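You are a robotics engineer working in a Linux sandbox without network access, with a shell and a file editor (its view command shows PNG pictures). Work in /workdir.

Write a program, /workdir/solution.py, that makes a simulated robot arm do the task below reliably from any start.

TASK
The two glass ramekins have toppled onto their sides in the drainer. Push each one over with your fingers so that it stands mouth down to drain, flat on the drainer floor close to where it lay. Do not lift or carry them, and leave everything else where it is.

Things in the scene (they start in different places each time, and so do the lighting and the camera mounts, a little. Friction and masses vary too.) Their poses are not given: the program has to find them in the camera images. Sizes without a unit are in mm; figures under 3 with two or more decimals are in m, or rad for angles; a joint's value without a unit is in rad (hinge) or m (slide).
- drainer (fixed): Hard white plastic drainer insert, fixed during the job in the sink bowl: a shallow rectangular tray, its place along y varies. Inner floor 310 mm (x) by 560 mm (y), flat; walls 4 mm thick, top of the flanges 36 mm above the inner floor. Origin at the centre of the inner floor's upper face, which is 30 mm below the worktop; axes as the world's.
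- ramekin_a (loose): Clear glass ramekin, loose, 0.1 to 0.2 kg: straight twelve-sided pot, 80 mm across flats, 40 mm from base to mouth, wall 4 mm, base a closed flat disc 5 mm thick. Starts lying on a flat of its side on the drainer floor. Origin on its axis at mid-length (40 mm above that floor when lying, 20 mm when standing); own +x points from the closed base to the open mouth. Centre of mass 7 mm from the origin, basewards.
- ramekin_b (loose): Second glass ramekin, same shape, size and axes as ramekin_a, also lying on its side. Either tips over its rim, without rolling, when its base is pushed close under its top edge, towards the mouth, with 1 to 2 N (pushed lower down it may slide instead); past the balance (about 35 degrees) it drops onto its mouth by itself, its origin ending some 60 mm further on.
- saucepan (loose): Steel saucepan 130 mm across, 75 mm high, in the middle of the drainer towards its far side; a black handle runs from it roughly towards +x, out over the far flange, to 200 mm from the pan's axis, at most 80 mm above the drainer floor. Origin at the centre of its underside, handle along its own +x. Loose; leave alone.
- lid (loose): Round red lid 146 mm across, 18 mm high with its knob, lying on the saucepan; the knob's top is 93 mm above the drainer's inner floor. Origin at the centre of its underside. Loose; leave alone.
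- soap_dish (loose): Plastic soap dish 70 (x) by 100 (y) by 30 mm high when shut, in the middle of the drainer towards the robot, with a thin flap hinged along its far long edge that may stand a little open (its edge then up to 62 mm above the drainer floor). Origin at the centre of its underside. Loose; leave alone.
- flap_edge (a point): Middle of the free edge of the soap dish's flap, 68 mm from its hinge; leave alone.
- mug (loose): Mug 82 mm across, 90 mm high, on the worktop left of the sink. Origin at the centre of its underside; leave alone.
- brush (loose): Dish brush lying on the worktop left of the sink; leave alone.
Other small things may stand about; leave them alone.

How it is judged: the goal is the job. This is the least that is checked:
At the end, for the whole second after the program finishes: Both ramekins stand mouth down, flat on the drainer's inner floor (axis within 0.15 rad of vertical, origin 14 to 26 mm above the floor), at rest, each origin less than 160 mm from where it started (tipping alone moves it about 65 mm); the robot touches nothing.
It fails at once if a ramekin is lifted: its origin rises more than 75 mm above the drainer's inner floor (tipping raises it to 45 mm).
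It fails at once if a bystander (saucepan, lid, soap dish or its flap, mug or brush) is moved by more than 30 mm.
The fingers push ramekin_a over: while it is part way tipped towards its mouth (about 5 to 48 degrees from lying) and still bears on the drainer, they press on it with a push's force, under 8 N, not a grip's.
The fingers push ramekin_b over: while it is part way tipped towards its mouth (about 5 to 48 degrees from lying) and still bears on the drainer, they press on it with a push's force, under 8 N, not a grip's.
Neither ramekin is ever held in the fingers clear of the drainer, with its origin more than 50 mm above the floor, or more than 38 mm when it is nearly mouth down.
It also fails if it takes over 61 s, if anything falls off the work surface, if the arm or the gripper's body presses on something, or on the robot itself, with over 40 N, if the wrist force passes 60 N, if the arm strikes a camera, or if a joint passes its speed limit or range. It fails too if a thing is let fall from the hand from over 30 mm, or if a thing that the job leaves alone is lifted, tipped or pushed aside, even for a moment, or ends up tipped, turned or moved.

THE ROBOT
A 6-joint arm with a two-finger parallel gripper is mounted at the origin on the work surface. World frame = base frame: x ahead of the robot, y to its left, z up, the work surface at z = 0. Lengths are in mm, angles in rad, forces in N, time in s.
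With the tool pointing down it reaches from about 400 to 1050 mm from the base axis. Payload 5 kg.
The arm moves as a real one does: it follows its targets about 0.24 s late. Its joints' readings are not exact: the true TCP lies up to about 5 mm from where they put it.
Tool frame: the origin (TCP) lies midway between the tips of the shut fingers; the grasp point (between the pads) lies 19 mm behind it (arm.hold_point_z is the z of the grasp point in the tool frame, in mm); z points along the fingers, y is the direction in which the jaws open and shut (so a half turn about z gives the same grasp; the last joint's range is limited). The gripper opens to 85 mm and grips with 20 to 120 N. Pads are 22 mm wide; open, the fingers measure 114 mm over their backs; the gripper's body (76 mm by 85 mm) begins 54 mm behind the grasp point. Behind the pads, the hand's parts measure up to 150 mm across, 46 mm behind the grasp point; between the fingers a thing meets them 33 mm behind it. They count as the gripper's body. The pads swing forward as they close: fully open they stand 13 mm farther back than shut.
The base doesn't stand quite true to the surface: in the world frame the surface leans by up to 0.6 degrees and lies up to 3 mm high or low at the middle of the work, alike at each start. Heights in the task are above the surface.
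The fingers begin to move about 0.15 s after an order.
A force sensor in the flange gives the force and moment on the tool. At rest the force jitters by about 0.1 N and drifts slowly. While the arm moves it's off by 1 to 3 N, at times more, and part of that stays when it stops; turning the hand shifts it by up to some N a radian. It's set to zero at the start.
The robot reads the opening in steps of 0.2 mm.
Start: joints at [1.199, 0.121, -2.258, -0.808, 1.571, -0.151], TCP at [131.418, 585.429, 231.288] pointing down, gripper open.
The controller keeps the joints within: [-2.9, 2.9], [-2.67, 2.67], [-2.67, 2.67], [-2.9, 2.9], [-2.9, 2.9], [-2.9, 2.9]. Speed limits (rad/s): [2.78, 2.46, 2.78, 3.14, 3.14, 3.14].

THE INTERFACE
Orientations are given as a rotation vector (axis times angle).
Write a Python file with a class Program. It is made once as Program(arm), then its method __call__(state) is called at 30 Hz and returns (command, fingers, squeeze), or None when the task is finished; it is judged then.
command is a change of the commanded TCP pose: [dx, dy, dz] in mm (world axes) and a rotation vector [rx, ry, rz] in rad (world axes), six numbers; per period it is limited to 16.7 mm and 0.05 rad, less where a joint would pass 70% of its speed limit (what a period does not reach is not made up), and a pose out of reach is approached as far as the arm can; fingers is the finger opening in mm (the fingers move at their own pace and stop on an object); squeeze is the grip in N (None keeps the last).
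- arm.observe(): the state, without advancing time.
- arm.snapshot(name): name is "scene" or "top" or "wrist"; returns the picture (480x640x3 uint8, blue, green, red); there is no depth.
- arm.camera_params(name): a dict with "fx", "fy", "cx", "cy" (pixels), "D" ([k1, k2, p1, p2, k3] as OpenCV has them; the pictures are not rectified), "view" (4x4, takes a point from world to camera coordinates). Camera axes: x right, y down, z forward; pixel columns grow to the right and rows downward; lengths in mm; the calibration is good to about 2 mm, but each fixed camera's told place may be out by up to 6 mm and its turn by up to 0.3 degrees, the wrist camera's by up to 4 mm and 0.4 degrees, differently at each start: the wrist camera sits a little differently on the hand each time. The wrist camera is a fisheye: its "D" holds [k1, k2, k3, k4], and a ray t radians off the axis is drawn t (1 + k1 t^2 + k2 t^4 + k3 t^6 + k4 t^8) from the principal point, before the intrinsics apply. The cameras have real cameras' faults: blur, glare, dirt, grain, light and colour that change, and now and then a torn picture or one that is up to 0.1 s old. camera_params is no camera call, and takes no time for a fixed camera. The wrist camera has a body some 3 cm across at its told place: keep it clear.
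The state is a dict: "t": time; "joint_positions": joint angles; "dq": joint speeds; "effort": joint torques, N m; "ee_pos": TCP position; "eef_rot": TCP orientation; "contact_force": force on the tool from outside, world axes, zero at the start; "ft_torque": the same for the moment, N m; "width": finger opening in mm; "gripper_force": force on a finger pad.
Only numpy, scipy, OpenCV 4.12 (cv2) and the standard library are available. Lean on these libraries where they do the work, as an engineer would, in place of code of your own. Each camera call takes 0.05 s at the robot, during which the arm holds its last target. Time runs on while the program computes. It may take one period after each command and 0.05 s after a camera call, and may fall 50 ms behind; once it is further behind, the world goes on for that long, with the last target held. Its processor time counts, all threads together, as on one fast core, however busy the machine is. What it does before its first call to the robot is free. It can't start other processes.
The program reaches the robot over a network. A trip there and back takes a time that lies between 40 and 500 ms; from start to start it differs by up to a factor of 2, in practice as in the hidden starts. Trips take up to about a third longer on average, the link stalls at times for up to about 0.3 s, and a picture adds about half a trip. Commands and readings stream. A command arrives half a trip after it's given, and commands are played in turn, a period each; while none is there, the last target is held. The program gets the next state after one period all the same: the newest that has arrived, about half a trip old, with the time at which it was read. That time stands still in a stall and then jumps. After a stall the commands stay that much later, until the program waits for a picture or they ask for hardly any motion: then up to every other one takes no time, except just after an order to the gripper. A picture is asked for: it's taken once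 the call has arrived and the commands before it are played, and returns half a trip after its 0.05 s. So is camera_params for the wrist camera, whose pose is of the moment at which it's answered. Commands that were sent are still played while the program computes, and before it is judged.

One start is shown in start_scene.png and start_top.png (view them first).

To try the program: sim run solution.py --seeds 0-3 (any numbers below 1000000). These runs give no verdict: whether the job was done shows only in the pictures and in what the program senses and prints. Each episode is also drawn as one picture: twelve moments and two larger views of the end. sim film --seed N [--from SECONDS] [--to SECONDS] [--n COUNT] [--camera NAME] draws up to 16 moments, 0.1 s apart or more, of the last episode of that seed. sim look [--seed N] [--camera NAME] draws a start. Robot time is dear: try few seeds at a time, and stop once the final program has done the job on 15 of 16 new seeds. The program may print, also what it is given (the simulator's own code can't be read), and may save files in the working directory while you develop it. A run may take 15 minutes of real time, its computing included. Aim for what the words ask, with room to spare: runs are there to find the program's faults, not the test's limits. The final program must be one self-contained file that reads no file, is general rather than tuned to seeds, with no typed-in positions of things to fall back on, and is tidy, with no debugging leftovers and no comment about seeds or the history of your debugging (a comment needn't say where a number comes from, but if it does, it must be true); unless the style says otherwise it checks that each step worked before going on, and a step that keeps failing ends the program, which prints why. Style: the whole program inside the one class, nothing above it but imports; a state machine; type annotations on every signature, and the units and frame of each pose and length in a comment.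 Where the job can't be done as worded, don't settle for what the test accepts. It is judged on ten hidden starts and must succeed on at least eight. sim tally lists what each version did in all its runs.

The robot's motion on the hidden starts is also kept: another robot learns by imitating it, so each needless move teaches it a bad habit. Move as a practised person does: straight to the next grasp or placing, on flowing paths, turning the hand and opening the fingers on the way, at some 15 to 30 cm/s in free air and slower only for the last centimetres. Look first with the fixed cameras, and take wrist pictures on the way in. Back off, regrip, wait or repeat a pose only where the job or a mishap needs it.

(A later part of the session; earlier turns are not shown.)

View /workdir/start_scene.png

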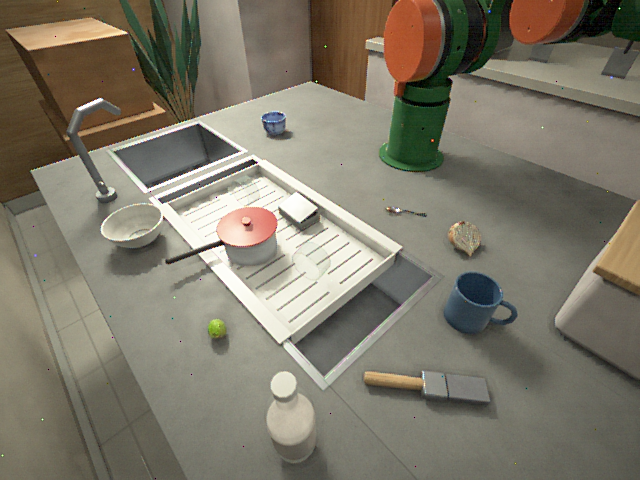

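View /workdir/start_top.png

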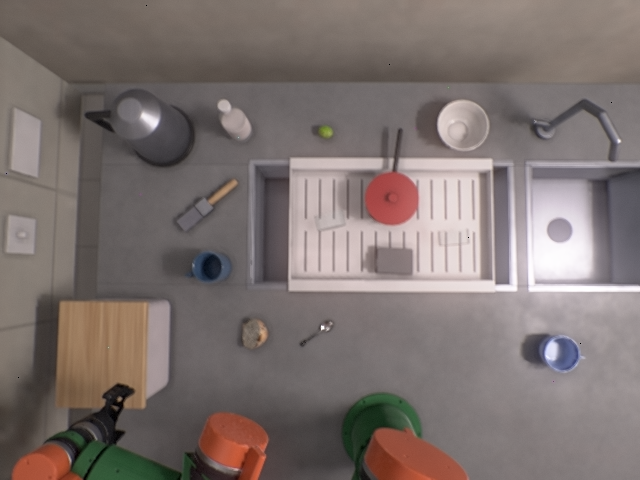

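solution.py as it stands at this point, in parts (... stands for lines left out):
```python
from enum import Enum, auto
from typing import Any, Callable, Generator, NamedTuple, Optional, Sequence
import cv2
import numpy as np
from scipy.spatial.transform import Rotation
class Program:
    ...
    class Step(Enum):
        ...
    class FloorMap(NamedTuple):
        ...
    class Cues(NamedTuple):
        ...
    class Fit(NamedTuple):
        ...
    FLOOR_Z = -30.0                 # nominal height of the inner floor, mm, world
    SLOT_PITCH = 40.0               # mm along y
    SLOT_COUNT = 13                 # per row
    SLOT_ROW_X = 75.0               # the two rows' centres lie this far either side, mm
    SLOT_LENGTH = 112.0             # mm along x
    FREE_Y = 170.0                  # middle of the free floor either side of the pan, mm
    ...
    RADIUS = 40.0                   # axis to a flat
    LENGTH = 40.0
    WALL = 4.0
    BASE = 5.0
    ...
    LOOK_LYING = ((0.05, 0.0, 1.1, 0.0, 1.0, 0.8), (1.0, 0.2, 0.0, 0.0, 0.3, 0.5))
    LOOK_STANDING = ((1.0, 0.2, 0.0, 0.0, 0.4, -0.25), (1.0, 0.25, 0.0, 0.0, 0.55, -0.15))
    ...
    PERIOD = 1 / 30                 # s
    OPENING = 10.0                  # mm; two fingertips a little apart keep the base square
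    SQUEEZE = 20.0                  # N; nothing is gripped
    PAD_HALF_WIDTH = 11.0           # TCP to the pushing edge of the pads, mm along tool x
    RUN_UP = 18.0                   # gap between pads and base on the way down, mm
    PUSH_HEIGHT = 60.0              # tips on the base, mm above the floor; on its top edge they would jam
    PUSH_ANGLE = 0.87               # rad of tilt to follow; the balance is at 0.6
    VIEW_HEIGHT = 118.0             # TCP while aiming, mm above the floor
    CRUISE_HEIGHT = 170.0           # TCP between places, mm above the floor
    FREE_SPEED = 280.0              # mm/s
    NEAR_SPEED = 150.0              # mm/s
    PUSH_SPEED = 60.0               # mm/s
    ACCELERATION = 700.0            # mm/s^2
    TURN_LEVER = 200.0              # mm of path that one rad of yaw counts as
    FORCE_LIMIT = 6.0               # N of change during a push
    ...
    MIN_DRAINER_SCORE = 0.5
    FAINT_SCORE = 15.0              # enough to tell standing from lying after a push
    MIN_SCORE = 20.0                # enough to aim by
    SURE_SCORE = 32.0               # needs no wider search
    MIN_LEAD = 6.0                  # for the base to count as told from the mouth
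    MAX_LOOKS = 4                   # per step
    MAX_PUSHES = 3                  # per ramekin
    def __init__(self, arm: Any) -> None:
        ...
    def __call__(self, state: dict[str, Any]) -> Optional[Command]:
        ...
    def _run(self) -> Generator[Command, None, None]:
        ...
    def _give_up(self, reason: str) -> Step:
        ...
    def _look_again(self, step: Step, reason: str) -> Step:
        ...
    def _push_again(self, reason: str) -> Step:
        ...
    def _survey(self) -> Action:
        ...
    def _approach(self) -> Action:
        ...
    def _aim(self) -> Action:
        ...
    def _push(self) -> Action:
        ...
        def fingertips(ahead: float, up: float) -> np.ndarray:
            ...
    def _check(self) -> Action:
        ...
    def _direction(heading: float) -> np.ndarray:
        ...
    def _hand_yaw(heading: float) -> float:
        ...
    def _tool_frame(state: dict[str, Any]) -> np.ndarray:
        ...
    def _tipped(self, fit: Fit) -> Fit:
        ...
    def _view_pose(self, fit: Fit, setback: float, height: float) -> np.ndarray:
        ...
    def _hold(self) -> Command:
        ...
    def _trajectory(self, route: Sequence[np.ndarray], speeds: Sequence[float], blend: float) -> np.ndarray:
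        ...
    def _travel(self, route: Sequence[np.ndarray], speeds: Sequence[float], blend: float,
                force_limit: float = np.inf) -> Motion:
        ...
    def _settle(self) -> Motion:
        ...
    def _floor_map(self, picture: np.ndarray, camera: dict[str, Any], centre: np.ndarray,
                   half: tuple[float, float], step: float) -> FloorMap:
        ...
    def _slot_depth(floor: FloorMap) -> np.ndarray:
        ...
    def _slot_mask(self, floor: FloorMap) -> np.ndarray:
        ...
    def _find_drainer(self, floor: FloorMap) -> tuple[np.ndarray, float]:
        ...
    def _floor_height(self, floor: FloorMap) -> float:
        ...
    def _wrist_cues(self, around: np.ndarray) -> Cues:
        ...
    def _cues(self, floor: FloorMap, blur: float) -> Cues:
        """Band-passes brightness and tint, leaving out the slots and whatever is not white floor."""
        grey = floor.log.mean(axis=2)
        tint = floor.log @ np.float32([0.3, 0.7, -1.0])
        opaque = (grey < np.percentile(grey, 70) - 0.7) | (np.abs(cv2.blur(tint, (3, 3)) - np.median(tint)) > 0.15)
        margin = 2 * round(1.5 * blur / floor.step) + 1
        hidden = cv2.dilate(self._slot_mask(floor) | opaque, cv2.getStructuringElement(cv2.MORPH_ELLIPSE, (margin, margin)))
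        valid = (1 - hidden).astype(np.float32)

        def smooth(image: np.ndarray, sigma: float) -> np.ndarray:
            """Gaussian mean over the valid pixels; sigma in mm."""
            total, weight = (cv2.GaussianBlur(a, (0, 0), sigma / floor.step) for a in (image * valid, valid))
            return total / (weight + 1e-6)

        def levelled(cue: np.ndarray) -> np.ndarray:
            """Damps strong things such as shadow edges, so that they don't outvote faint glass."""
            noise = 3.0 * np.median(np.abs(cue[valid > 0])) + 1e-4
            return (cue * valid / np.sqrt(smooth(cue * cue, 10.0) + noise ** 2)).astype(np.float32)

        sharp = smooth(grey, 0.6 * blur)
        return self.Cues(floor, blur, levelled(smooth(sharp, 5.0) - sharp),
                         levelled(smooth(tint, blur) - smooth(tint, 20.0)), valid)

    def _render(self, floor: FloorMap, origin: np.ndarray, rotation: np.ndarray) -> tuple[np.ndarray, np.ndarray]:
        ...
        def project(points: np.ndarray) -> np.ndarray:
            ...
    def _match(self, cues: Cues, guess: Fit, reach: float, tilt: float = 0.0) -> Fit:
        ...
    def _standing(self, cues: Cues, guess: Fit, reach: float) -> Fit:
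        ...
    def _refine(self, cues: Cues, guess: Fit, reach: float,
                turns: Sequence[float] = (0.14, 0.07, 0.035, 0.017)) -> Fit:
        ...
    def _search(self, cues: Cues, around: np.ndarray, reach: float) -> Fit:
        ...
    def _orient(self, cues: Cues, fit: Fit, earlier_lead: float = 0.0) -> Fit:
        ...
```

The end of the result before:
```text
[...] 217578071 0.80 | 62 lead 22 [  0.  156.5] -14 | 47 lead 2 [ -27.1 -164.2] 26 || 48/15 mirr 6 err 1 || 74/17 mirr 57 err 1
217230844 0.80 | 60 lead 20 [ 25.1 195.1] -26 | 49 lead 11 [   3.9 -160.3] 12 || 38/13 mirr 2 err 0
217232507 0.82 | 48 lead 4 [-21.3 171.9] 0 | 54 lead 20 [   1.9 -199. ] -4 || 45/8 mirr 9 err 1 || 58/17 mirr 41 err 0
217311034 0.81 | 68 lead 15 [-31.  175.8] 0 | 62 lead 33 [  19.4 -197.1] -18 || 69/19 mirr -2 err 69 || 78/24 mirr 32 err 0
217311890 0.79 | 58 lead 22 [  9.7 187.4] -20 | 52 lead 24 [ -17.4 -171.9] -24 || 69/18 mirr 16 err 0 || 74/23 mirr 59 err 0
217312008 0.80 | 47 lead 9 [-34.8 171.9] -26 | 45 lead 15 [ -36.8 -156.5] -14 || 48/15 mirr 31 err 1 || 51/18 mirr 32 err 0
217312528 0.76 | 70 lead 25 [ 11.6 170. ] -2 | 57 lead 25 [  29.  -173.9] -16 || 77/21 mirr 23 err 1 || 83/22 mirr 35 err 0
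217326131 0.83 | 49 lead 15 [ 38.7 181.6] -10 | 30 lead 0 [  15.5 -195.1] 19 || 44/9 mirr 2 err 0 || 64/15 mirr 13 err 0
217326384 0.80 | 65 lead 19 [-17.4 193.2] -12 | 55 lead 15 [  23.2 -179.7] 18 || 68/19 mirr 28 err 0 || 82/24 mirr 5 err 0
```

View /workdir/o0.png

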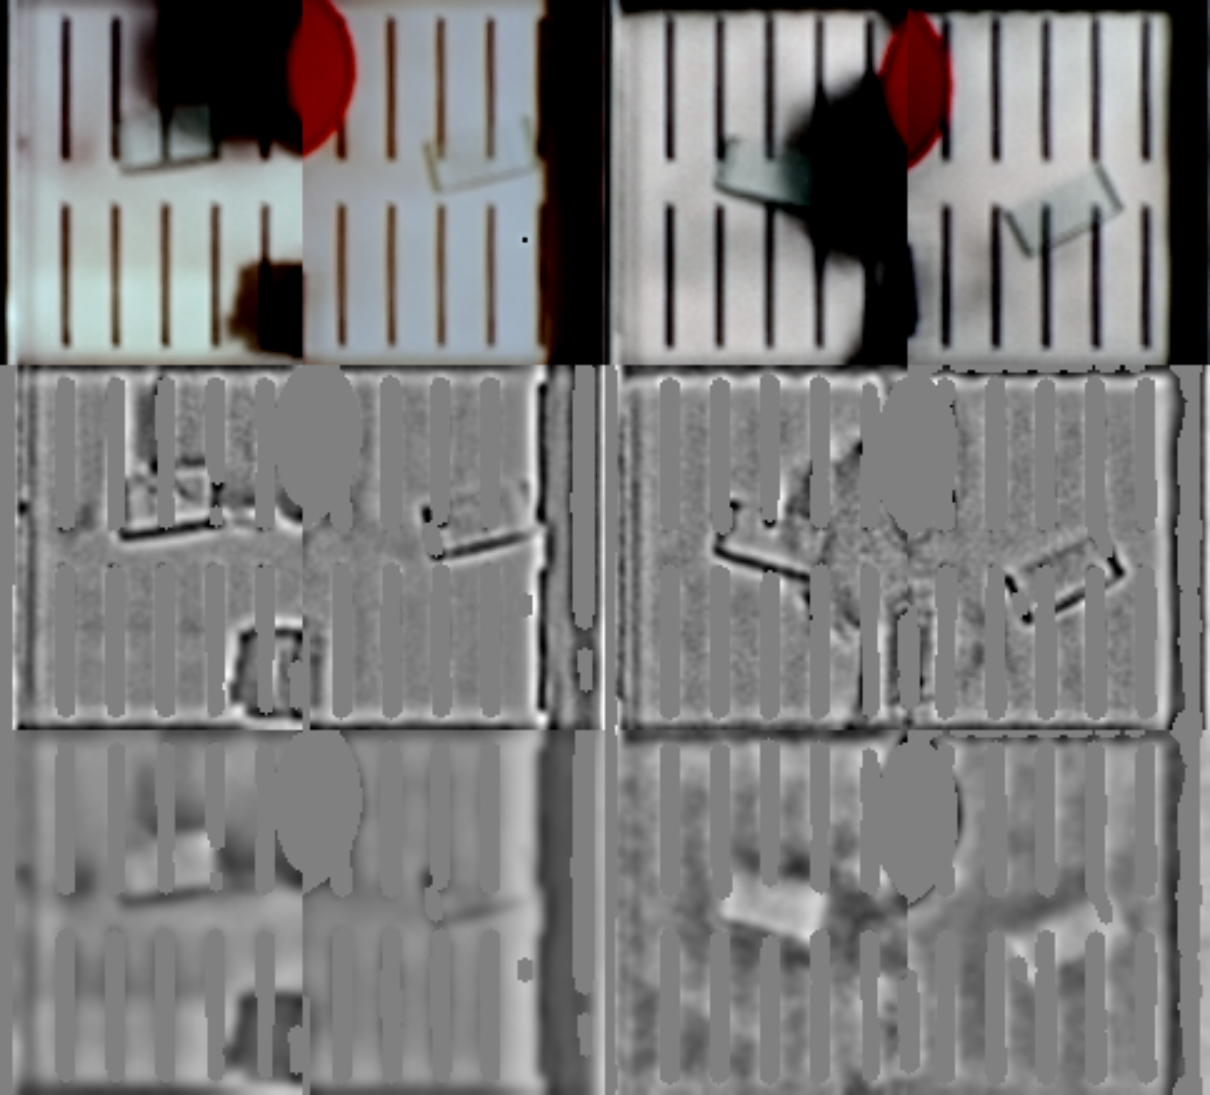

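```bash
cd /workdir; python3 - <<'E'
import pickle,glob,numpy as np
from solution import Program
P=Program.__new__(Program)
for f in sorted(glob.glob('logs/*'))+sorted(glob.glob('old/*'))[:8]:
    L=pickle.load(open(f,'rb'));pic=np.mean([p for n,p,_ in L['pics'] if n=='top'][:2],0)
    ctr,sc=P._find_drainer(P._floor_map(pic,L['top'],np.array([650,0,-30.]),(400,600),2.))
    print(f,[ (np.exp(np.percentile(P._floor_map(pic,L['top'],ctr+[0,s*180,0],(60,50),2.).log,70,axis=(0,1)))-5).round() for s in (1,-1)])
E
python3 - <<'E'
s=open('/workdir/solution.py').read()
a="""        return self.Cues(floor, blur, levelled(smooth(sharp, 5.0) - sharp),
                         levelled(smooth(tint, blur) - smooth(tint, 20.0)), valid)"""
assert a in s
s=s.replace(a,"""        true_colour = smooth(floor.log.max(axis=2), 5.0) < np.log(253.0)  # no channel is burnt out
        return self.Cues(floor, blur, levelled(smooth(sharp, 5.0) - sharp),
                         levelled(smooth(tint, blur) - smooth(tint, 20.0)) * true_colour, valid)""")
open('/workdir/solution.py','w').write(s)
E
python3 off2.py | cut -c1-90; sed -n 1,290p solution.py; awk 'length>120' solution.py
```

```text
logs/217560894.pkl [array([149., 162., 176.], dtype=float32), array([166., 180., 196.], dtype=float32)]
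logs/217561634.pkl [array([165., 172., 179.], dtype=float32), array([186., 194., 205.], dtype=float32)]
logs/217562407.pkl [array([175., 179., 179.], dtype=float32), array([197., 201., 204.], dtype=float32)]
logs/217563570.pkl [array([190., 208., 232.], dtype=float32), array([220., 236., 250.], dtype=float32)]
logs/217574774.pkl [array([141., 151., 167.], dtype=float32), array([158., 169., 187.], dtype=float32)]
logs/217575976.pkl [array([178., 211., 212.], dtype=float32), array([199., 229., 231.], dtype=float32)]
logs/217576903.pkl [array([143., 159., 171.], dtype=float32), array([146., 162., 175.], dtype=float32)]
logs/217578071.pkl [array([162., 172., 184.], dtype=float32), array([189., 201., 217.], dtype=float32)]
old/217230844.pkl [array([161., 164., 162.], dtype=float32), array([196., 201., 200.], dtype=float32)]
old/217232507.pkl [array([172., 181., 172.], dtype=float32), array([224., 231., 225.], dtype=float32)]
old/217311034.pkl [array([168., 180., 174.], dtype=float32), array([196., 209., 205.], dtype=float32)]
old/217311890.pkl [array([153., 166., 169.], dtype=float32), array([175., 189., 195.], dtype=float32)]
old/217312008.pkl [array([230., 224., 219.], dtype=float32), array([243., 239., 235.], dtype=float32)]
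old/217312528.pkl [array([149., 165., 171.], dtype=float32), array([175., 194., 202.], dtype=float32)]
old/217326131.pkl [array([155., 161., 176.], dtype=float32), array([174., 180., 199.], dtype=float32)]
old/217326384.pkl [array([159., 172., 178.], dtype=float32), array([178., 193., 203.], dtype=float32)]
217560894 0.82 | 51 lead 19 [ 36.8 179.7] 22 | 59 lead 29 [  15.5 -191.3] -12 || 54/15 mir
217561634 0.81 | 56 lead 19 [-15.5 197.1] 10 | 51 lead 26 [  38.7 -189.3] -8 || 61/19 mirr
217562407 0.80 | 74 lead 25 [ 13.5 175.8] -8 | 55 lead 22 [  38.7 -193.2] 4 || 70/20 mirr 
217563570 0.74 | 48 lead 18 [ 29.  156.5] 8 | 29 lead 7 [  15.5 -179.7] 12 || 64/19 mirr 5
217574774 0.81 | 60 lead 16 [ -9.7 187.4] -4 | 61 lead 19 [  13.5 -164.2] 4 || 64/18 mirr 
217575976 0.80 | 64 lead 23 [ -7.7 162.3] 14 | 53 lead 22 [   9.7 -191.3] 2 || 67/21 mirr 
217576903 0.79 | 58 lead 25 [ 36.8 158.4] -16 | 56 lead 21 [ -15.5 -197.1] -24 || 66/22 mi
217578071 0.80 | 62 lead 22 [  0.  156.5] -14 | 47 lead 2 [ -27.1 -164.2] 26 || 48/15 mirr
217230844 0.80 | 60 lead 20 [ 25.1 195.1] -26 | 49 lead 11 [   3.9 -160.3] 12 || 38/13 mir
217232507 0.82 | 48 lead 4 [-21.3 171.9] 0 | 54 lead 20 [   1.9 -199. ] -4 || 45/8 mirr 9 
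217311034 0.81 | 68 lead 15 [-31.  175.8] 0 | 62 lead 33 [  19.4 -197.1] -18 || 69/19 mirr
217311890 0.79 | 58 lead 22 [  9.7 187.4] -20 | 52 lead 24 [ -17.4 -171.9] -24 || 69/18 mi
217312008 0.80 | 47 lead 9 [-34.8 171.9] -26 | 45 lead 15 [ -36.8 -156.5] -14 || 48/15 mir
217312528 0.76 | 70 lead 25 [ 11.6 170. ] -2 | 57 lead 25 [  29.  -173.9] -16 || 77/21 mir
217326131 0.83 | 49 lead 15 [ 38.7 181.6] -10 | 30 lead 0 [  15.5 -195.1] 19 || 44/9 mirr 
217326384 0.80 | 65 lead 19 [-17.4 193.2] -12 | 55 lead 15 [  23.2 -179.7] 18 || 68/19 mir
from enum import Enum, auto
from typing import Any, Callable, Generator, NamedTuple, Optional, Sequence

import cv2
import numpy as np
from scipy.spatial.transform import Rotation


class Program:
    """Tips two glass ramekins onto their mouths with a push of the fingertips.

    The top camera finds the drainer and both ramekins. For each, the hand comes in above its base,
    refines the pose with the wrist camera, drops behind the base, pushes along the arc that the
    base describes about the rim, rises, and checks that the ramekin stands.

    Lengths are in mm, angles in rad, times in s and forces in N; positions are in the world frame
    unless a comment says otherwise. A hand pose is [x, y, z, yaw]: the TCP, pointing down, and the
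    heading of the tool's x axis, on which side the wrist camera sits.
    """

    class Step(Enum):
        SURVEY = auto()
        APPROACH = auto()
        AIM = auto()
        PUSH = auto()
        CHECK = auto()
        FINISHED = auto()

    class FloorMap(NamedTuple):
        """A picture projected onto the drainer floor; rows run along world x, columns along y."""
        eye: np.ndarray     # camera centre, mm, world
        corner: np.ndarray  # place of pixel (0, 0), mm, world; its z is the floor's
        step: float         # mm per pixel
        log: np.ndarray     # log of blue, green and red

    class Cues(NamedTuple):
        """What gives glass away in a floor map, scaled by the local contrast."""
        floor: "Program.FloorMap"
        blur: float         # the picture's blur on the floor, mm
        dark: np.ndarray    # darker than its surroundings
        tint: np.ndarray    # more blue-green than its surroundings
        valid: np.ndarray   # 0 on slots and opaque things, else 1

    class Fit(NamedTuple):
        """A ramekin pose and how well a picture bears it out."""
        score: float
        origin: np.ndarray  # mm, world
        heading: float      # rad about world z: where the mouth points, or pointed, when lying
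        lead: float = 0.0   # score by which this heading beat its opposite, over all pictures so far

    Command = tuple[np.ndarray, float, float]
    Motion = Generator[Command, None, bool]
    Action = Generator[Command, None, Step]

    # Drainer, in its own frame (axes as the world's).
    FLOOR_Z = -30.0                 # nominal height of the inner floor, mm, world
    SLOT_PITCH = 40.0               # mm along y
    SLOT_COUNT = 13                 # per row
    SLOT_ROW_X = 75.0               # the two rows' centres lie this far either side, mm
    SLOT_LENGTH = 112.0             # mm along x
    FREE_Y = 170.0                  # middle of the free floor either side of the pan, mm

    # Ramekin, in its own frame, mm.
    RADIUS = 40.0                   # axis to a flat
    LENGTH = 40.0
    WALL = 4.0
    BASE = 5.0

    # Darkness (first row) and tint (second row) of the layers that _render draws.
    LOOK_LYING = ((0.05, 0.0, 1.1, 0.0, 1.0, 0.8), (1.0, 0.2, 0.0, 0.0, 0.3, 0.5))
    LOOK_STANDING = ((1.0, 0.2, 0.0, 0.0, 0.4, -0.25), (1.0, 0.25, 0.0, 0.0, 0.55, -0.15))

    # Hand and motion.
    PERIOD = 1 / 30                 # s
    OPENING = 10.0                  # mm; two fingertips a little apart keep the base square
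    SQUEEZE = 20.0                  # N; nothing is gripped
    PAD_HALF_WIDTH = 11.0           # TCP to the pushing edge of the pads, mm along tool x
    RUN_UP = 18.0                   # gap between pads and base on the way down, mm
    PUSH_HEIGHT = 60.0              # tips on the base, mm above the floor; on its top edge they would jam
    PUSH_ANGLE = 0.87               # rad of tilt to follow; the balance is at 0.6
    VIEW_HEIGHT = 118.0             # TCP while aiming, mm above the floor
    CRUISE_HEIGHT = 170.0           # TCP between places, mm above the floor
    FREE_SPEED = 280.0              # mm/s
    NEAR_SPEED = 150.0              # mm/s
    PUSH_SPEED = 60.0               # mm/s
    ACCELERATION = 700.0            # mm/s^2
    TURN_LEVER = 200.0              # mm of path that one rad of yaw counts as
    FORCE_LIMIT = 6.0               # N of change during a push

    # Acceptance.
    MIN_DRAINER_SCORE = 0.5
    FAINT_SCORE = 15.0              # enough to tell standing from lying after a push
    MIN_SCORE = 20.0                # enough to aim by
    SURE_SCORE = 32.0               # needs no wider search
    MIN_LEAD = 6.0                  # for the base to count as told from the mouth
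    MAX_LOOKS = 4                   # per step
    MAX_PUSHES = 3                  # per ramekin

    def __init__(self, arm: Any) -> None:
        cv2.setNumThreads(1)
        self.arm = arm
        self.state = arm.observe()
        self.top_camera = arm.camera_params("top")
        self.wrist_camera = arm.camera_params("wrist")
        tool = self._tool_frame(self.state)
        self.tool_to_camera = self.wrist_camera["view"] @ tool  # 4x4, mm
        self.pose = np.append(tool[:3, 3], np.arctan2(tool[1, 0], tool[0, 0]))  # commanded hand pose
        self.todo: list[Program.Fit] = []   # lying ramekins, the one in hand first
        self.looks = 0
        self.pushes = 0
        self.machine = self._run()

    def __call__(self, state: dict[str, Any]) -> Optional[Command]:
        self.state = state
        return next(self.machine, None)

    # ------------------------------------------------------------------ state machine

    def _run(self) -> Generator[Command, None, None]:
        actions: dict[Program.Step, Callable[[], Program.Action]] = {
            self.Step.SURVEY: self._survey,
            self.Step.APPROACH: self._approach,
            self.Step.AIM: self._aim,
            self.Step.PUSH: self._push,
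            self.Step.CHECK: self._check,
        }
        step = self.Step.SURVEY
        while step is not self.Step.FINISHED:
            step = yield from actions[step]()

    def _give_up(self, reason: str) -> Step:
        print(f"Stopped: {reason}.")
        return self.Step.FINISHED

    def _look_again(self, step: Step, reason: str) -> Step:
        """Goes to `step` for another picture, unless too many have been of no use."""
        self.looks += 1
        return step if self.looks < self.MAX_LOOKS else self._give_up(reason)

    def _push_again(self, reason: str) -> Step:
        """Starts over on the ramekin in hand, unless it has been pushed too often."""
        if self.pushes >= self.MAX_PUSHES:
            return self._give_up(f"{reason} after {self.pushes} pushes")
        print(f"Aiming again: {reason}.")
        self.looks = 0
        return self.Step.APPROACH

    def _survey(self) -> Action:
        """Finds the drainer, and a ramekin either side of the pan, with the top camera."""
        picture = np.mean([self.arm.snapshot("top") for _ in range(2)], axis=0)
        in_reach = self._floor_map(picture, self.top_camera, np.array([650.0, 0.0, self.FLOOR_Z]),
                                   (400.0, 600.0), 2.0)
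        centre, score = self._find_drainer(in_reach)
        yield self._hold()
        if score < self.MIN_DRAINER_SCORE:
            return self._look_again(self.Step.SURVEY, "the top camera does not show the drainer")
        fits = []
        for side in (1, -1):
            middle = centre + [0.0, side * self.FREE_Y, 0.0]
            cues = self._cues(self._floor_map(picture, self.top_camera, middle, (145.0, 120.0), 2.0), 2.5)
            fit = self._orient(cues, self._search(cues, middle, 75.0))
            if fit.score < self.MIN_SCORE:
                print("A ramekin is too faint for the top camera; the wrist camera will search its side.")
                fit = self.Fit(0.0, middle + [0.0, 0.0, self.RADIUS], 0.0)
            fits.append(fit)
        self.todo = sorted(fits, key=lambda fit: np.linalg.norm(fit.origin - self.pose[:3]))
        self.looks = 0
        return self.Step.APPROACH

    def _approach(self) -> Action:
        """Brings the hand above and just behind the ramekin, over everything in between."""
        setback = self.LENGTH / 2 + self.PAD_HALF_WIDTH + self.RUN_UP
        goal = self._view_pose(self.todo[0], setback, self.VIEW_HEIGHT)
        route = [goal]
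        if np.linalg.norm(goal[:2] - self.pose[:2]) > 150.0:
            early, late = (self.pose + share * (goal - self.pose) for share in (0.25, 0.75))
            late[2] = self.FLOOR_Z + self.CRUISE_HEIGHT
            early[2] = max(self.pose[2], late[2])
            route = [early, late, goal]
        yield from self._travel(route, [self.FREE_SPEED] * len(route), 150.0)
        return self.Step.AIM

    def _aim(self) -> Action:
        """Measures the ramekin's pose, and which end is its base, with the wrist camera."""
        if not (yield from self._settle()):
            return self._give_up("the hand did not reach its place above the ramekin")
        guess = self.todo[0]
        cues = self._wrist_cues(guess.origin)
        fit = self._refine(cues, guess, 25.0)
        if min(guess.score, fit.score) < self.SURE_SCORE:
            fit = max(fit, self._search(cues, guess.origin, 70.0), key=lambda found: found.score)
        if self.pushes and self._standing(cues, guess, 70.0).score > max(fit.score, self.MIN_SCORE):
            return self._give_up("the ramekin fell over after a failed push and may be mouth up")
        if fit.score < self.MIN_SCORE:
            return self._look_again(self.Step.AIM, "the wrist camera does not show a lying ramekin")
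        # What earlier pictures said of its ends counts half.
        self.todo[0] = fit = self._orient(cues, fit, 0.5 * guess.lead * np.cos(fit.heading - guess.heading))
        if np.linalg.norm(fit.origin[:2] - guess.origin[:2]) > 30.0:
            return self._look_again(self.Step.APPROACH, "the ramekin is not where it was just seen")
        if fit.lead < self.MIN_LEAD:
            return self._look_again(self.Step.APPROACH, "the ramekin's base can't be told from its mouth")
        self.looks = 0
        return self.Step.PUSH

    def _push(self) -> Action:
        """Drops behind the base, tips the ramekin past its balance, and rises, in one motion."""
        fit = self.todo[0]
        self.pushes += 1
        yaw = self._hand_yaw(fit.heading)
        rim = fit.origin + self._direction(fit.heading) * self.LENGTH / 2 - [0.0, 0.0, self.RADIUS]

        def fingertips(ahead: float, up: float) -> np.ndarray:
            """Hand pose with the pads' pushing edge so many mm ahead of and above the pivot."""
            edge = rim + self._direction(fit.heading) * (ahead - self.PAD_HALF_WIDTH)
            return np.append(edge + [0.0, 0.0, up], yaw)

        # Following one point of the base keeps the pads from dragging it down, which makes it slide.
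        arc = [fingertips(self.PUSH_HEIGHT * np.sin(tilt) - self.LENGTH * np.cos(tilt),
                          self.PUSH_HEIGHT * np.cos(tilt) + self.LENGTH * np.sin(tilt))
               for tilt in np.linspace(0.0, self.PUSH_ANGLE, 6)]
        behind = -self.LENGTH - self.RUN_UP
        descent = [fingertips(behind, self.VIEW_HEIGHT - 15.0), fingertips(behind, self.PUSH_HEIGHT - 2.0)]
        # From up here the wrist camera sees both where the ramekin lay and where it should land.
        above = self._view_pose(self._tipped(fit), 33.0, self.CRUISE_HEIGHT)
        route = descent + arc + [above]
        speeds = [self.NEAR_SPEED] * len(descent) + [self.PUSH_SPEED] * len(arc) + [self.FREE_SPEED]
        if (yield from self._travel(route, speeds, 12.0, self.FORCE_LIMIT)):
            return self.Step.CHECK
        clear = np.array([*self.pose[:2], rim[2] + self.VIEW_HEIGHT, yaw])
        yield from self._travel([clear], [self.NEAR_SPEED], 0.0)
        return self._push_again("the fingers met too much force")

    def _check(self) -> Action:
        """Sees with the wrist camera whether the ramekin stands; if it still lies, aims again."""
        if not (yield from self._settle()):
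            return self._give_up("the hand did not rise clear of the ramekin")
        before = self.todo[0]
        expected = self._tipped(before)
        between = (before.origin + expected.origin) / 2
        cues = self._wrist_cues(between)
        standing = self._standing(cues, expected, 25.0)
        lying = self._refine(cues, before._replace(origin=between), 45.0)
        if max(standing.score, lying.score) < self.FAINT_SCORE:
            lying = self._search(cues, between, 70.0)
        if max(standing.score, lying.score) < self.FAINT_SCORE:
            return self._look_again(self.Step.CHECK, "the ramekin can't be seen after the push")
        if lying.score > standing.score:
            self.todo[0] = lying._replace(lead=before.lead * np.cos(lying.heading - before.heading))
            return self._push_again("the ramekin still lies")
        self.todo.pop(0)
        self.looks = self.pushes = 0
        if self.todo:
            return self.Step.APPROACH
        print("Both ramekins were tipped over and stand.")
        return self.Step.FINISHED

    # ------------------------------------------------------------------ geometry

    @staticmethod
    def _direction(heading: float) -> np.ndarray:
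        """Level unit vector, world."""
        return np.array([np.cos(heading), np.sin(heading), 0.0])

    @staticmethod
    def _hand_yaw(heading: float) -> float:
        """The yaw along `heading`, or against it, that keeps the camera on the far side."""
        return (heading + np.pi / 2) % np.pi - np.pi / 2

    @staticmethod
    def _tool_frame(state: dict[str, Any]) -> np.ndarray:
        """4x4 transform from tool to world, mm."""
        frame = np.eye(4)
        frame[:3, :3] = Rotation.from_rotvec(state["eef_rot"]).as_matrix()
        frame[:3, 3] = state["ee_pos"]
        return frame

    def _tipped(self, fit: Fit) -> Fit:
        """Where a lying ramekin's origin comes to, seen from above, once it is tipped over its rim."""
        return fit._replace(origin=fit.origin + self._direction(fit.heading) * (self.LENGTH / 2 + self.RADIUS))

    def _view_pose(self, fit: Fit, setback: float, height: float) -> np.ndarray:
        """Hand pose `height` mm above the floor and `setback` mm short of a lying ramekin's origin."""
        yaw = self._hand_yaw(fit.heading)
        tcp = fit.origin - self._direction(yaw) * setback + [0.0, 0.0, height - self.RADIUS]
        return np.append(tcp, yaw)

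    # ------------------------------------------------------------------ motion

    def _hold(self) -> Command:
        return np.zeros(6), self.OPENING, self.SQUEEZE
        hidden = cv2.dilate(self._slot_mask(floor) | opaque, cv2.getStructuringElement(cv2.MORPH_ELLIPSE, (margin, margin)))
        return self.Fit(score, origin + np.array([row - shift, column - shift, 0.0]) * floor.step * parallax, guess.heading)
```

```bash
cd /workdir; python3 - <<'E'
import pickle,glob,numpy as np
for f in sorted(glob.glob('logs/*')):
    L=pickle.load(open(f,'rb'));T=np.array(L['traj']);o=[]
    c=L['cues']
    for a,b in zip(c,c[1:]):
        if a[3]==0 and b[3]==1:
            t0,t1=(L['pics'][q[0]][2]['t'] for q in (a,b));F=T[T[:,0]<t0][-1,4:7]
            o.append(np.linalg.norm(T[(T[:,0]>t0)&(T[:,0]<t1),4:7]-F,axis=1).max().round(1))
    print(o)
s=open('solution.py').read()
def rep(a,b):
    global s
    assert s.count(a)==1,a
    s=s.replace(a,b)
rep("FORCE_LIMIT = 6.0 ","FORCE_LIMIT = 8.0 ")
rep("""        hidden = cv2.dilate(self._slot_mask(floor) | opaque, cv2.getStructuringElement(cv2.MORPH_ELLIPSE, (margin, margin)))
""","""        disc = cv2.getStructuringElement(cv2.MORPH_ELLIPSE, (margin, margin))
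        hidden = cv2.dilate(self._slot_mask(floor) | opaque, disc)
""")
rep("""        return self.Fit(score, origin + np.array([row - shift, column - shift, 0.0]) * floor.step * parallax, guess.heading)
""","""        offset = np.array([row - shift, column - shift, 0.0]) * floor.step * parallax  # mm, world
        return self.Fit(score, origin + offset, guess.heading)
""")
rep("# Following one point of the base keeps the pads from dragging it down, which makes it slide.","# Following one point of the base keeps the pads from dragging down on it, which could make it slide.")
rep("""        in_reach = self._floor_map""","""        # The drainer is sought wherever the arm reaches: centre and half sizes in mm, world.
        in_reach = self._floor_map""")
rep("""        if self.pushes and""","""        if self.pushes > 0 and""")
open('solution.py','w').write(s)
E
sim run solution.py --seeds 200-207 | grep -v "printed\|drawn"
```

```text
[np.float64(1.6), np.float64(2.6)]
[np.float64(2.2), np.float64(2.1)]
[np.float64(2.3), np.float64(1.6)]
[np.float64(2.0), np.float64(2.4)]
[np.float64(1.8), np.float64(2.4)]
[np.float64(1.9), np.float64(2.1)]
[np.float64(2.2), np.float64(1.9)]
[np.float64(1.9), np.float64(1.8)]
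seed 200: ran (14.29 s, 0.68 s of it while the program computed)
  peaks (forces smoothed over 0.04 s; joint_speed as a share of its limit): {'wrist_N': 1.54, 'joint_speed': 0.26}
    Both ramekins were tipped over and stand.
seed 201: ran (14.42 s, 0.64 s of it while the program computed)
  peaks (forces smoothed over 0.04 s; joint_speed as a share of its limit): {'wrist_N': 1.31, 'joint_speed': 0.23}
    Both ramekins were tipped over and stand.
seed 202: ran (14.18 s, 0.92 s of it while the program computed)
  peaks (forces smoothed over 0.04 s; joint_speed as a share of its limit): {'wrist_N': 1.09, 'joint_speed': 0.26}
    Both ramekins were tipped over and stand.
seed 203: ran (14.07 s, 0.63 s of it while the program computed)
  peaks (forces smoothed over 0.04 s; joint_speed as a share of its limit): {'wrist_N': 1.63, 'joint_speed': 0.25}
    Both ramekins were tipped over and stand.
seed 204: ran (14.28 s, 0.68 s of it while the program computed)
  peaks (forces smoothed over 0.04 s; joint_speed as a share of its limit): {'wrist_N': 1.36, 'joint_speed': 0.26}
    Both ramekins were tipped over and stand.
seed 205: ran (14.22 s, 0.64 s of it while the program computed)
  peaks (forces smoothed over 0.04 s; joint_speed as a share of its limit): {'wrist_N': 1.27, 'joint_speed': 0.28}
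    Both ramekins were tipped over and stand.
seed 206: ran (14.2 s, 0.64 s of it while the program computed)
  peaks (forces smoothed over 0.04 s; joint_speed as a share of its limit): {'wrist_N': 1.21, 'joint_speed': 0.23}
    Both ramekins were tipped over and stand.
seed 207: ran (14.17 s, 0.62 s of it while the program computed)
  peaks (forces smoothed over 0.04 s; joint_speed as a share of its limit): {'wrist_N': 1.43, 'joint_speed': 0.23}
    Both ramekins were tipped over and stand.
8 run
```

```bash
cd /workdir; sim run solution.py --seeds 208-215 | grep -v "printed\|drawn"; python3 - <<'E'
import cv2,glob,numpy as np
t=[]
for s in range(200,216):
    im=cv2.imread(sorted(glob.glob(f'pics/film_*_{s}.png'))[-1])[675:,:600][110:290,40:400].astype(np.float32)
    m=np.percentile(im.reshape(-1,3),75,axis=0);im=np.clip((im/m-1)*420+190,0,255).astype(np.uint8)
    im=cv2.resize(im,None,fx=1.35,fy=1.35,interpolation=cv2.INTER_CUBIC);cv2.putText(im,str(s),(4,18),0,.6,(0,255,255),2);t.append(im)
cv2.imwrite('o0.png',np.vstack([np.hstack(t[i:i+4]) for i in range(0,16,4)]))
t=[]
for s in range(200,216):
    im=cv2.imread(sorted(glob.glob(f'pics/film_*_{s}.png'))[-1])[675:,600:][130:300,200:500].astype(np.float32)
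    m=np.percentile(im.reshape(-1,3),85,axis=0);im=np.clip((im/m-1)*420+220,0,255).astype(np.uint8)
    im=cv2.resize(im,None,fx=1.6,fy=1.6,interpolation=cv2.INTER_CUBIC);cv2.putText(im,str(s),(4,18),0,.6,(0,255,255),2);t.append(im)
cv2.imwrite('o1.png',np.vstack([np.hstack(t[i:i+4]) for i in range(0,16,4)]))
E
sim tally | tail -20
```

View /workdir/o0.png

View /workdir/o1.png

```text
seed 208: ran (14.94 s, 0.94 s of it while the program computed)
  peaks (forces smoothed over 0.04 s; joint_speed as a share of its limit): {'wrist_N': 1.24, 'joint_speed': 0.25}
    Both ramekins were tipped over and stand.
seed 209: ran (14.25 s, 0.62 s of it while the program computed)
  peaks (forces smoothed over 0.04 s; joint_speed as a share of its limit): {'wrist_N': 1.42, 'joint_speed': 0.26}
    Both ramekins were tipped over and stand.
seed 210: ran (13.97 s, 0.64 s of it while the program computed)
  peaks (forces smoothed over 0.04 s; joint_speed as a share of its limit): {'wrist_N': 1.3, 'joint_speed': 0.26}
    Both ramekins were tipped over and stand.
seed 211: ran (14.3 s, 0.63 s of it while the program computed)
  peaks (forces smoothed over 0.04 s; joint_speed as a share of its limit): {'wrist_N': 1.43, 'joint_speed': 0.25}
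    Both ramekins were tipped over and stand.
seed 212: ran (14.26 s, 0.64 s of it while the program computed)
  peaks (forces smoothed over 0.04 s; joint_speed as a share of its limit): {'wrist_N': 1.37, 'joint_speed': 0.27}
    Both ramekins were tipped over and stand.
seed 213: ran (14.52 s, 0.88 s of it while the program computed)
  peaks (forces smoothed over 0.04 s; joint_speed as a share of its limit): {'wrist_N': 1.17, 'joint_speed': 0.31}
    Both ramekins were tipped over and stand.
seed 214: ran (14.56 s, 0.64 s of it while the program computed)
  peaks (forces smoothed over 0.04 s; joint_speed as a share of its limit): {'wrist_N': 1.33, 'joint_speed': 0.24}
    Both ramekins were tipped over and stand.
seed 215: ran (14.74 s, 0.68 s of it while the program computed)
  peaks (forces smoothed over 0.04 s; joint_speed as a share of its limit): {'wrist_N': 1.51, 'joint_speed': 0.25}
    Both ramekins were tipped over and stand.
8 run
version 1, probe.py: 6 runs, on seeds 0-5; peak wrist force 0 N, highest fall 0 mm, largest shift of a thing to be left alone 0 mm
version 2, probe2.py: 4 runs, on seeds 0-3; peak wrist force 1 N, highest fall 0 mm, largest shift of a thing to be left alone 0 mm
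version 3, dev.py: 2 runs, on seeds 0-1; peak wrist force 1 N, highest fall 7 mm, largest shift of a thing to be left alone 0 mm
version 4, dev.py: 6 runs, on seeds 2-7; peak wrist force 1 N, highest fall 7 mm, largest shift of a thing to be left alone 0 mm
version 5, miss.py: 2 runs, on seeds 0-1; peak wrist force 1 N, highest fall 7 mm, largest shift of a thing to be left alone 0 mm
version 6, miss.py: 2 runs, on seeds 0,6; peak wrist force 15 N, highest fall 8 mm, largest shift of a thing to be left alone 0 mm
version 7, miss.py: 3 runs, on seeds 0,3,6; peak wrist force 2 N, highest fall 7 mm, largest shift of a thing to be left alone 0 mm
version 8, dev.py: 8 runs, on seeds 100-107; peak wrist force 2 N, highest fall 7 mm, largest shift of a thing to be left alone 0 mm
version 9, solution.py as it stands: 16 runs, on seeds 200-215; peak wrist force 2 N, highest fall 7 mm, largest shift of a thing to be left alone 0 mm
```

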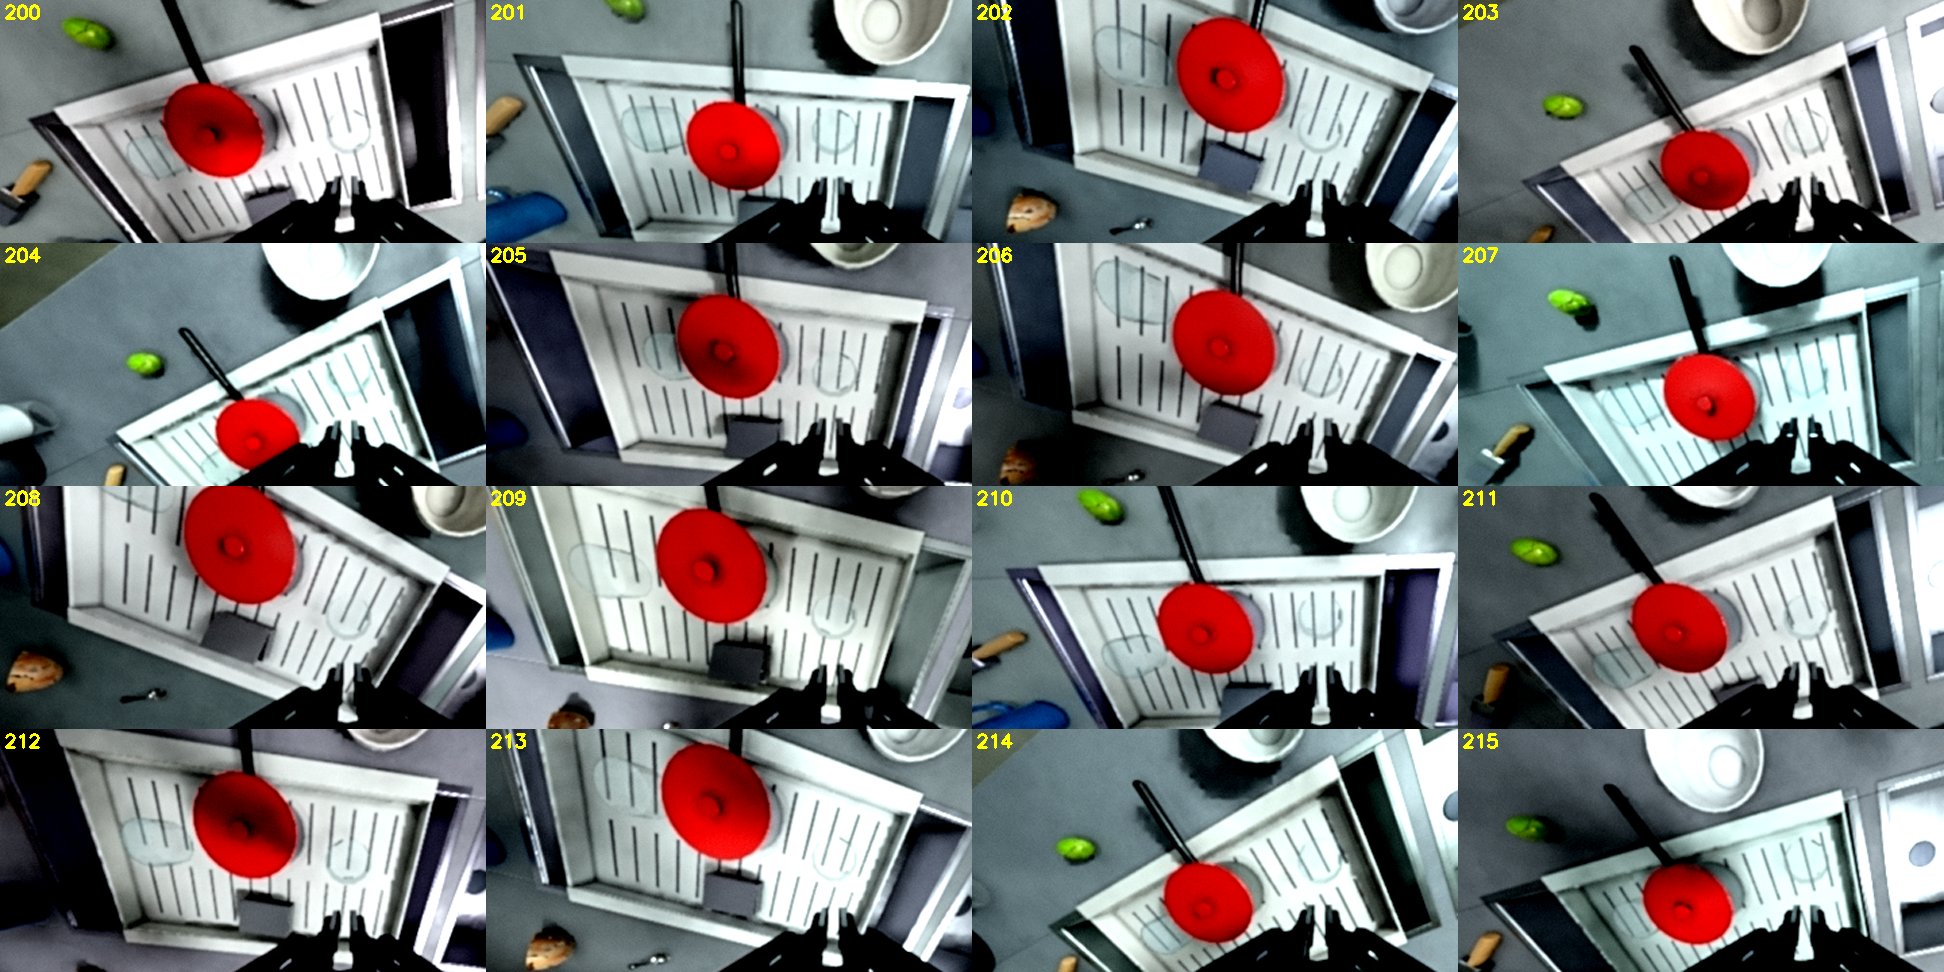

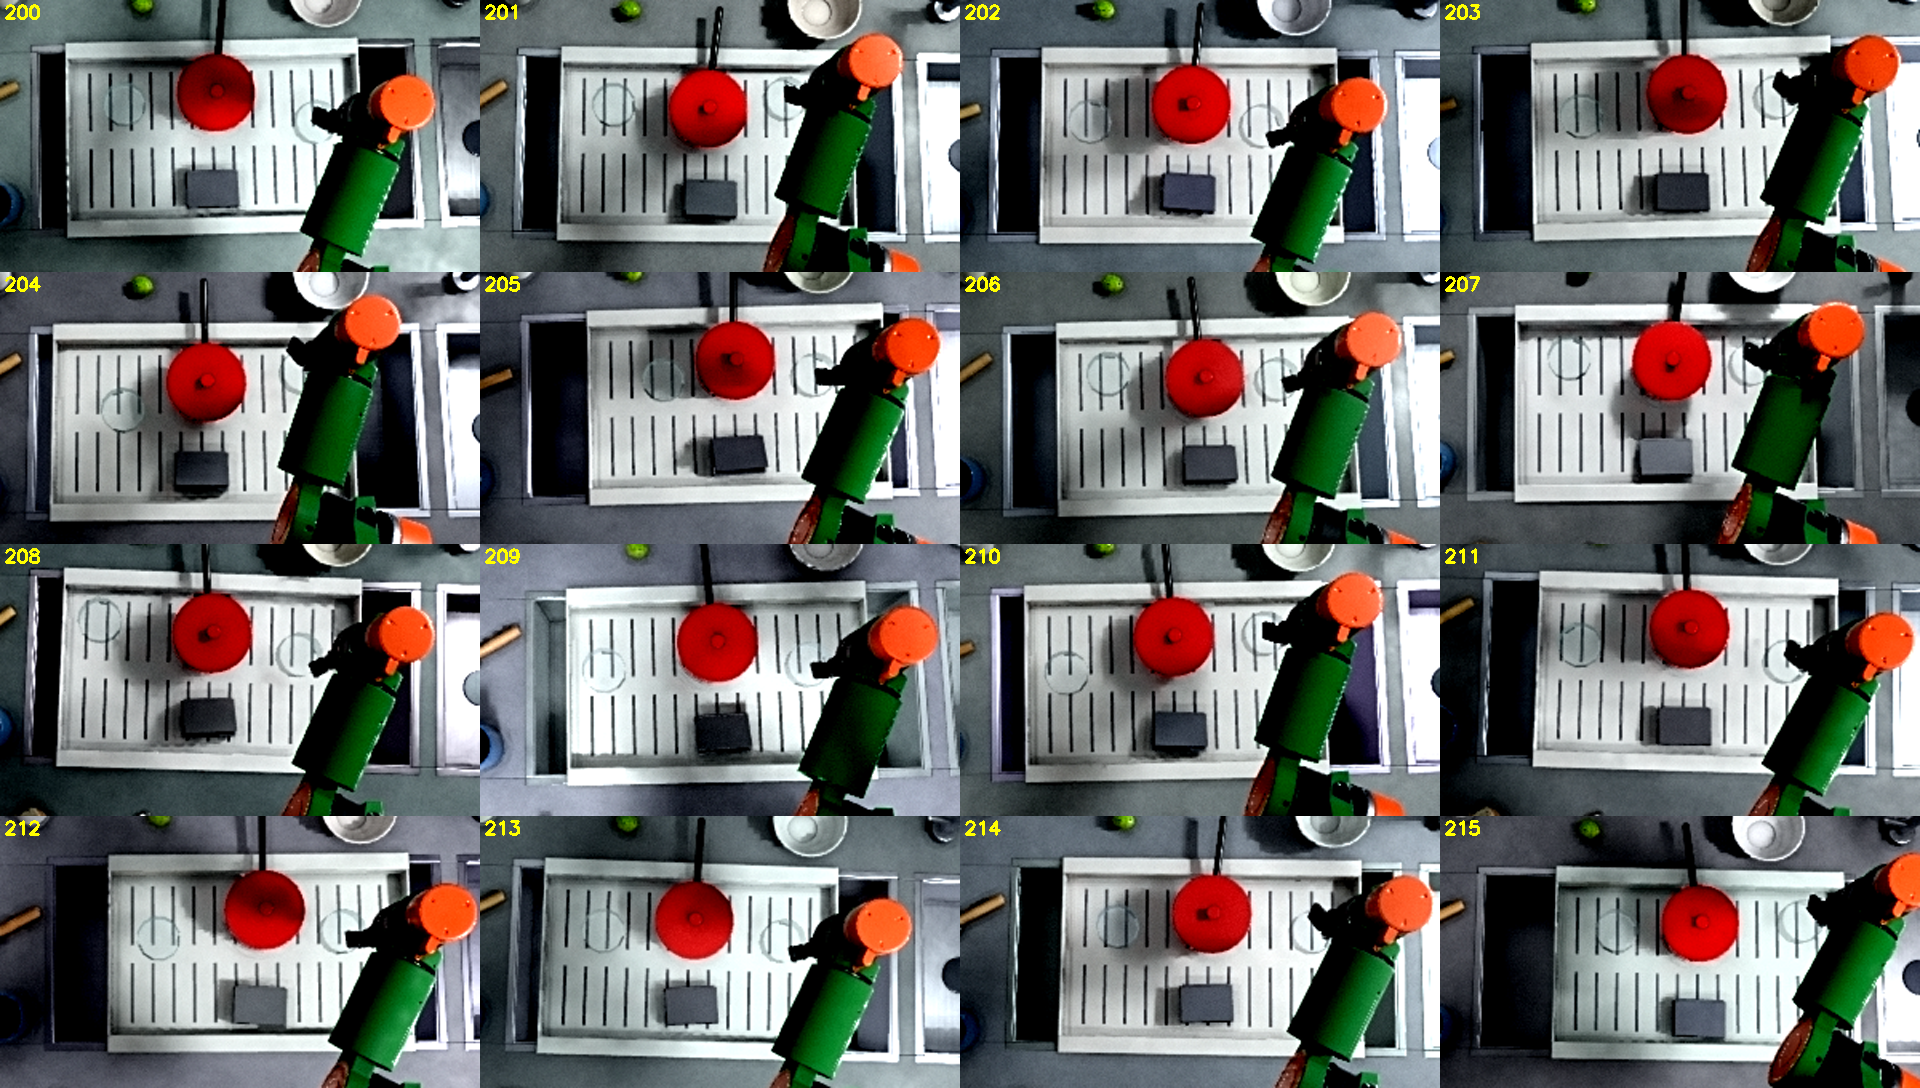

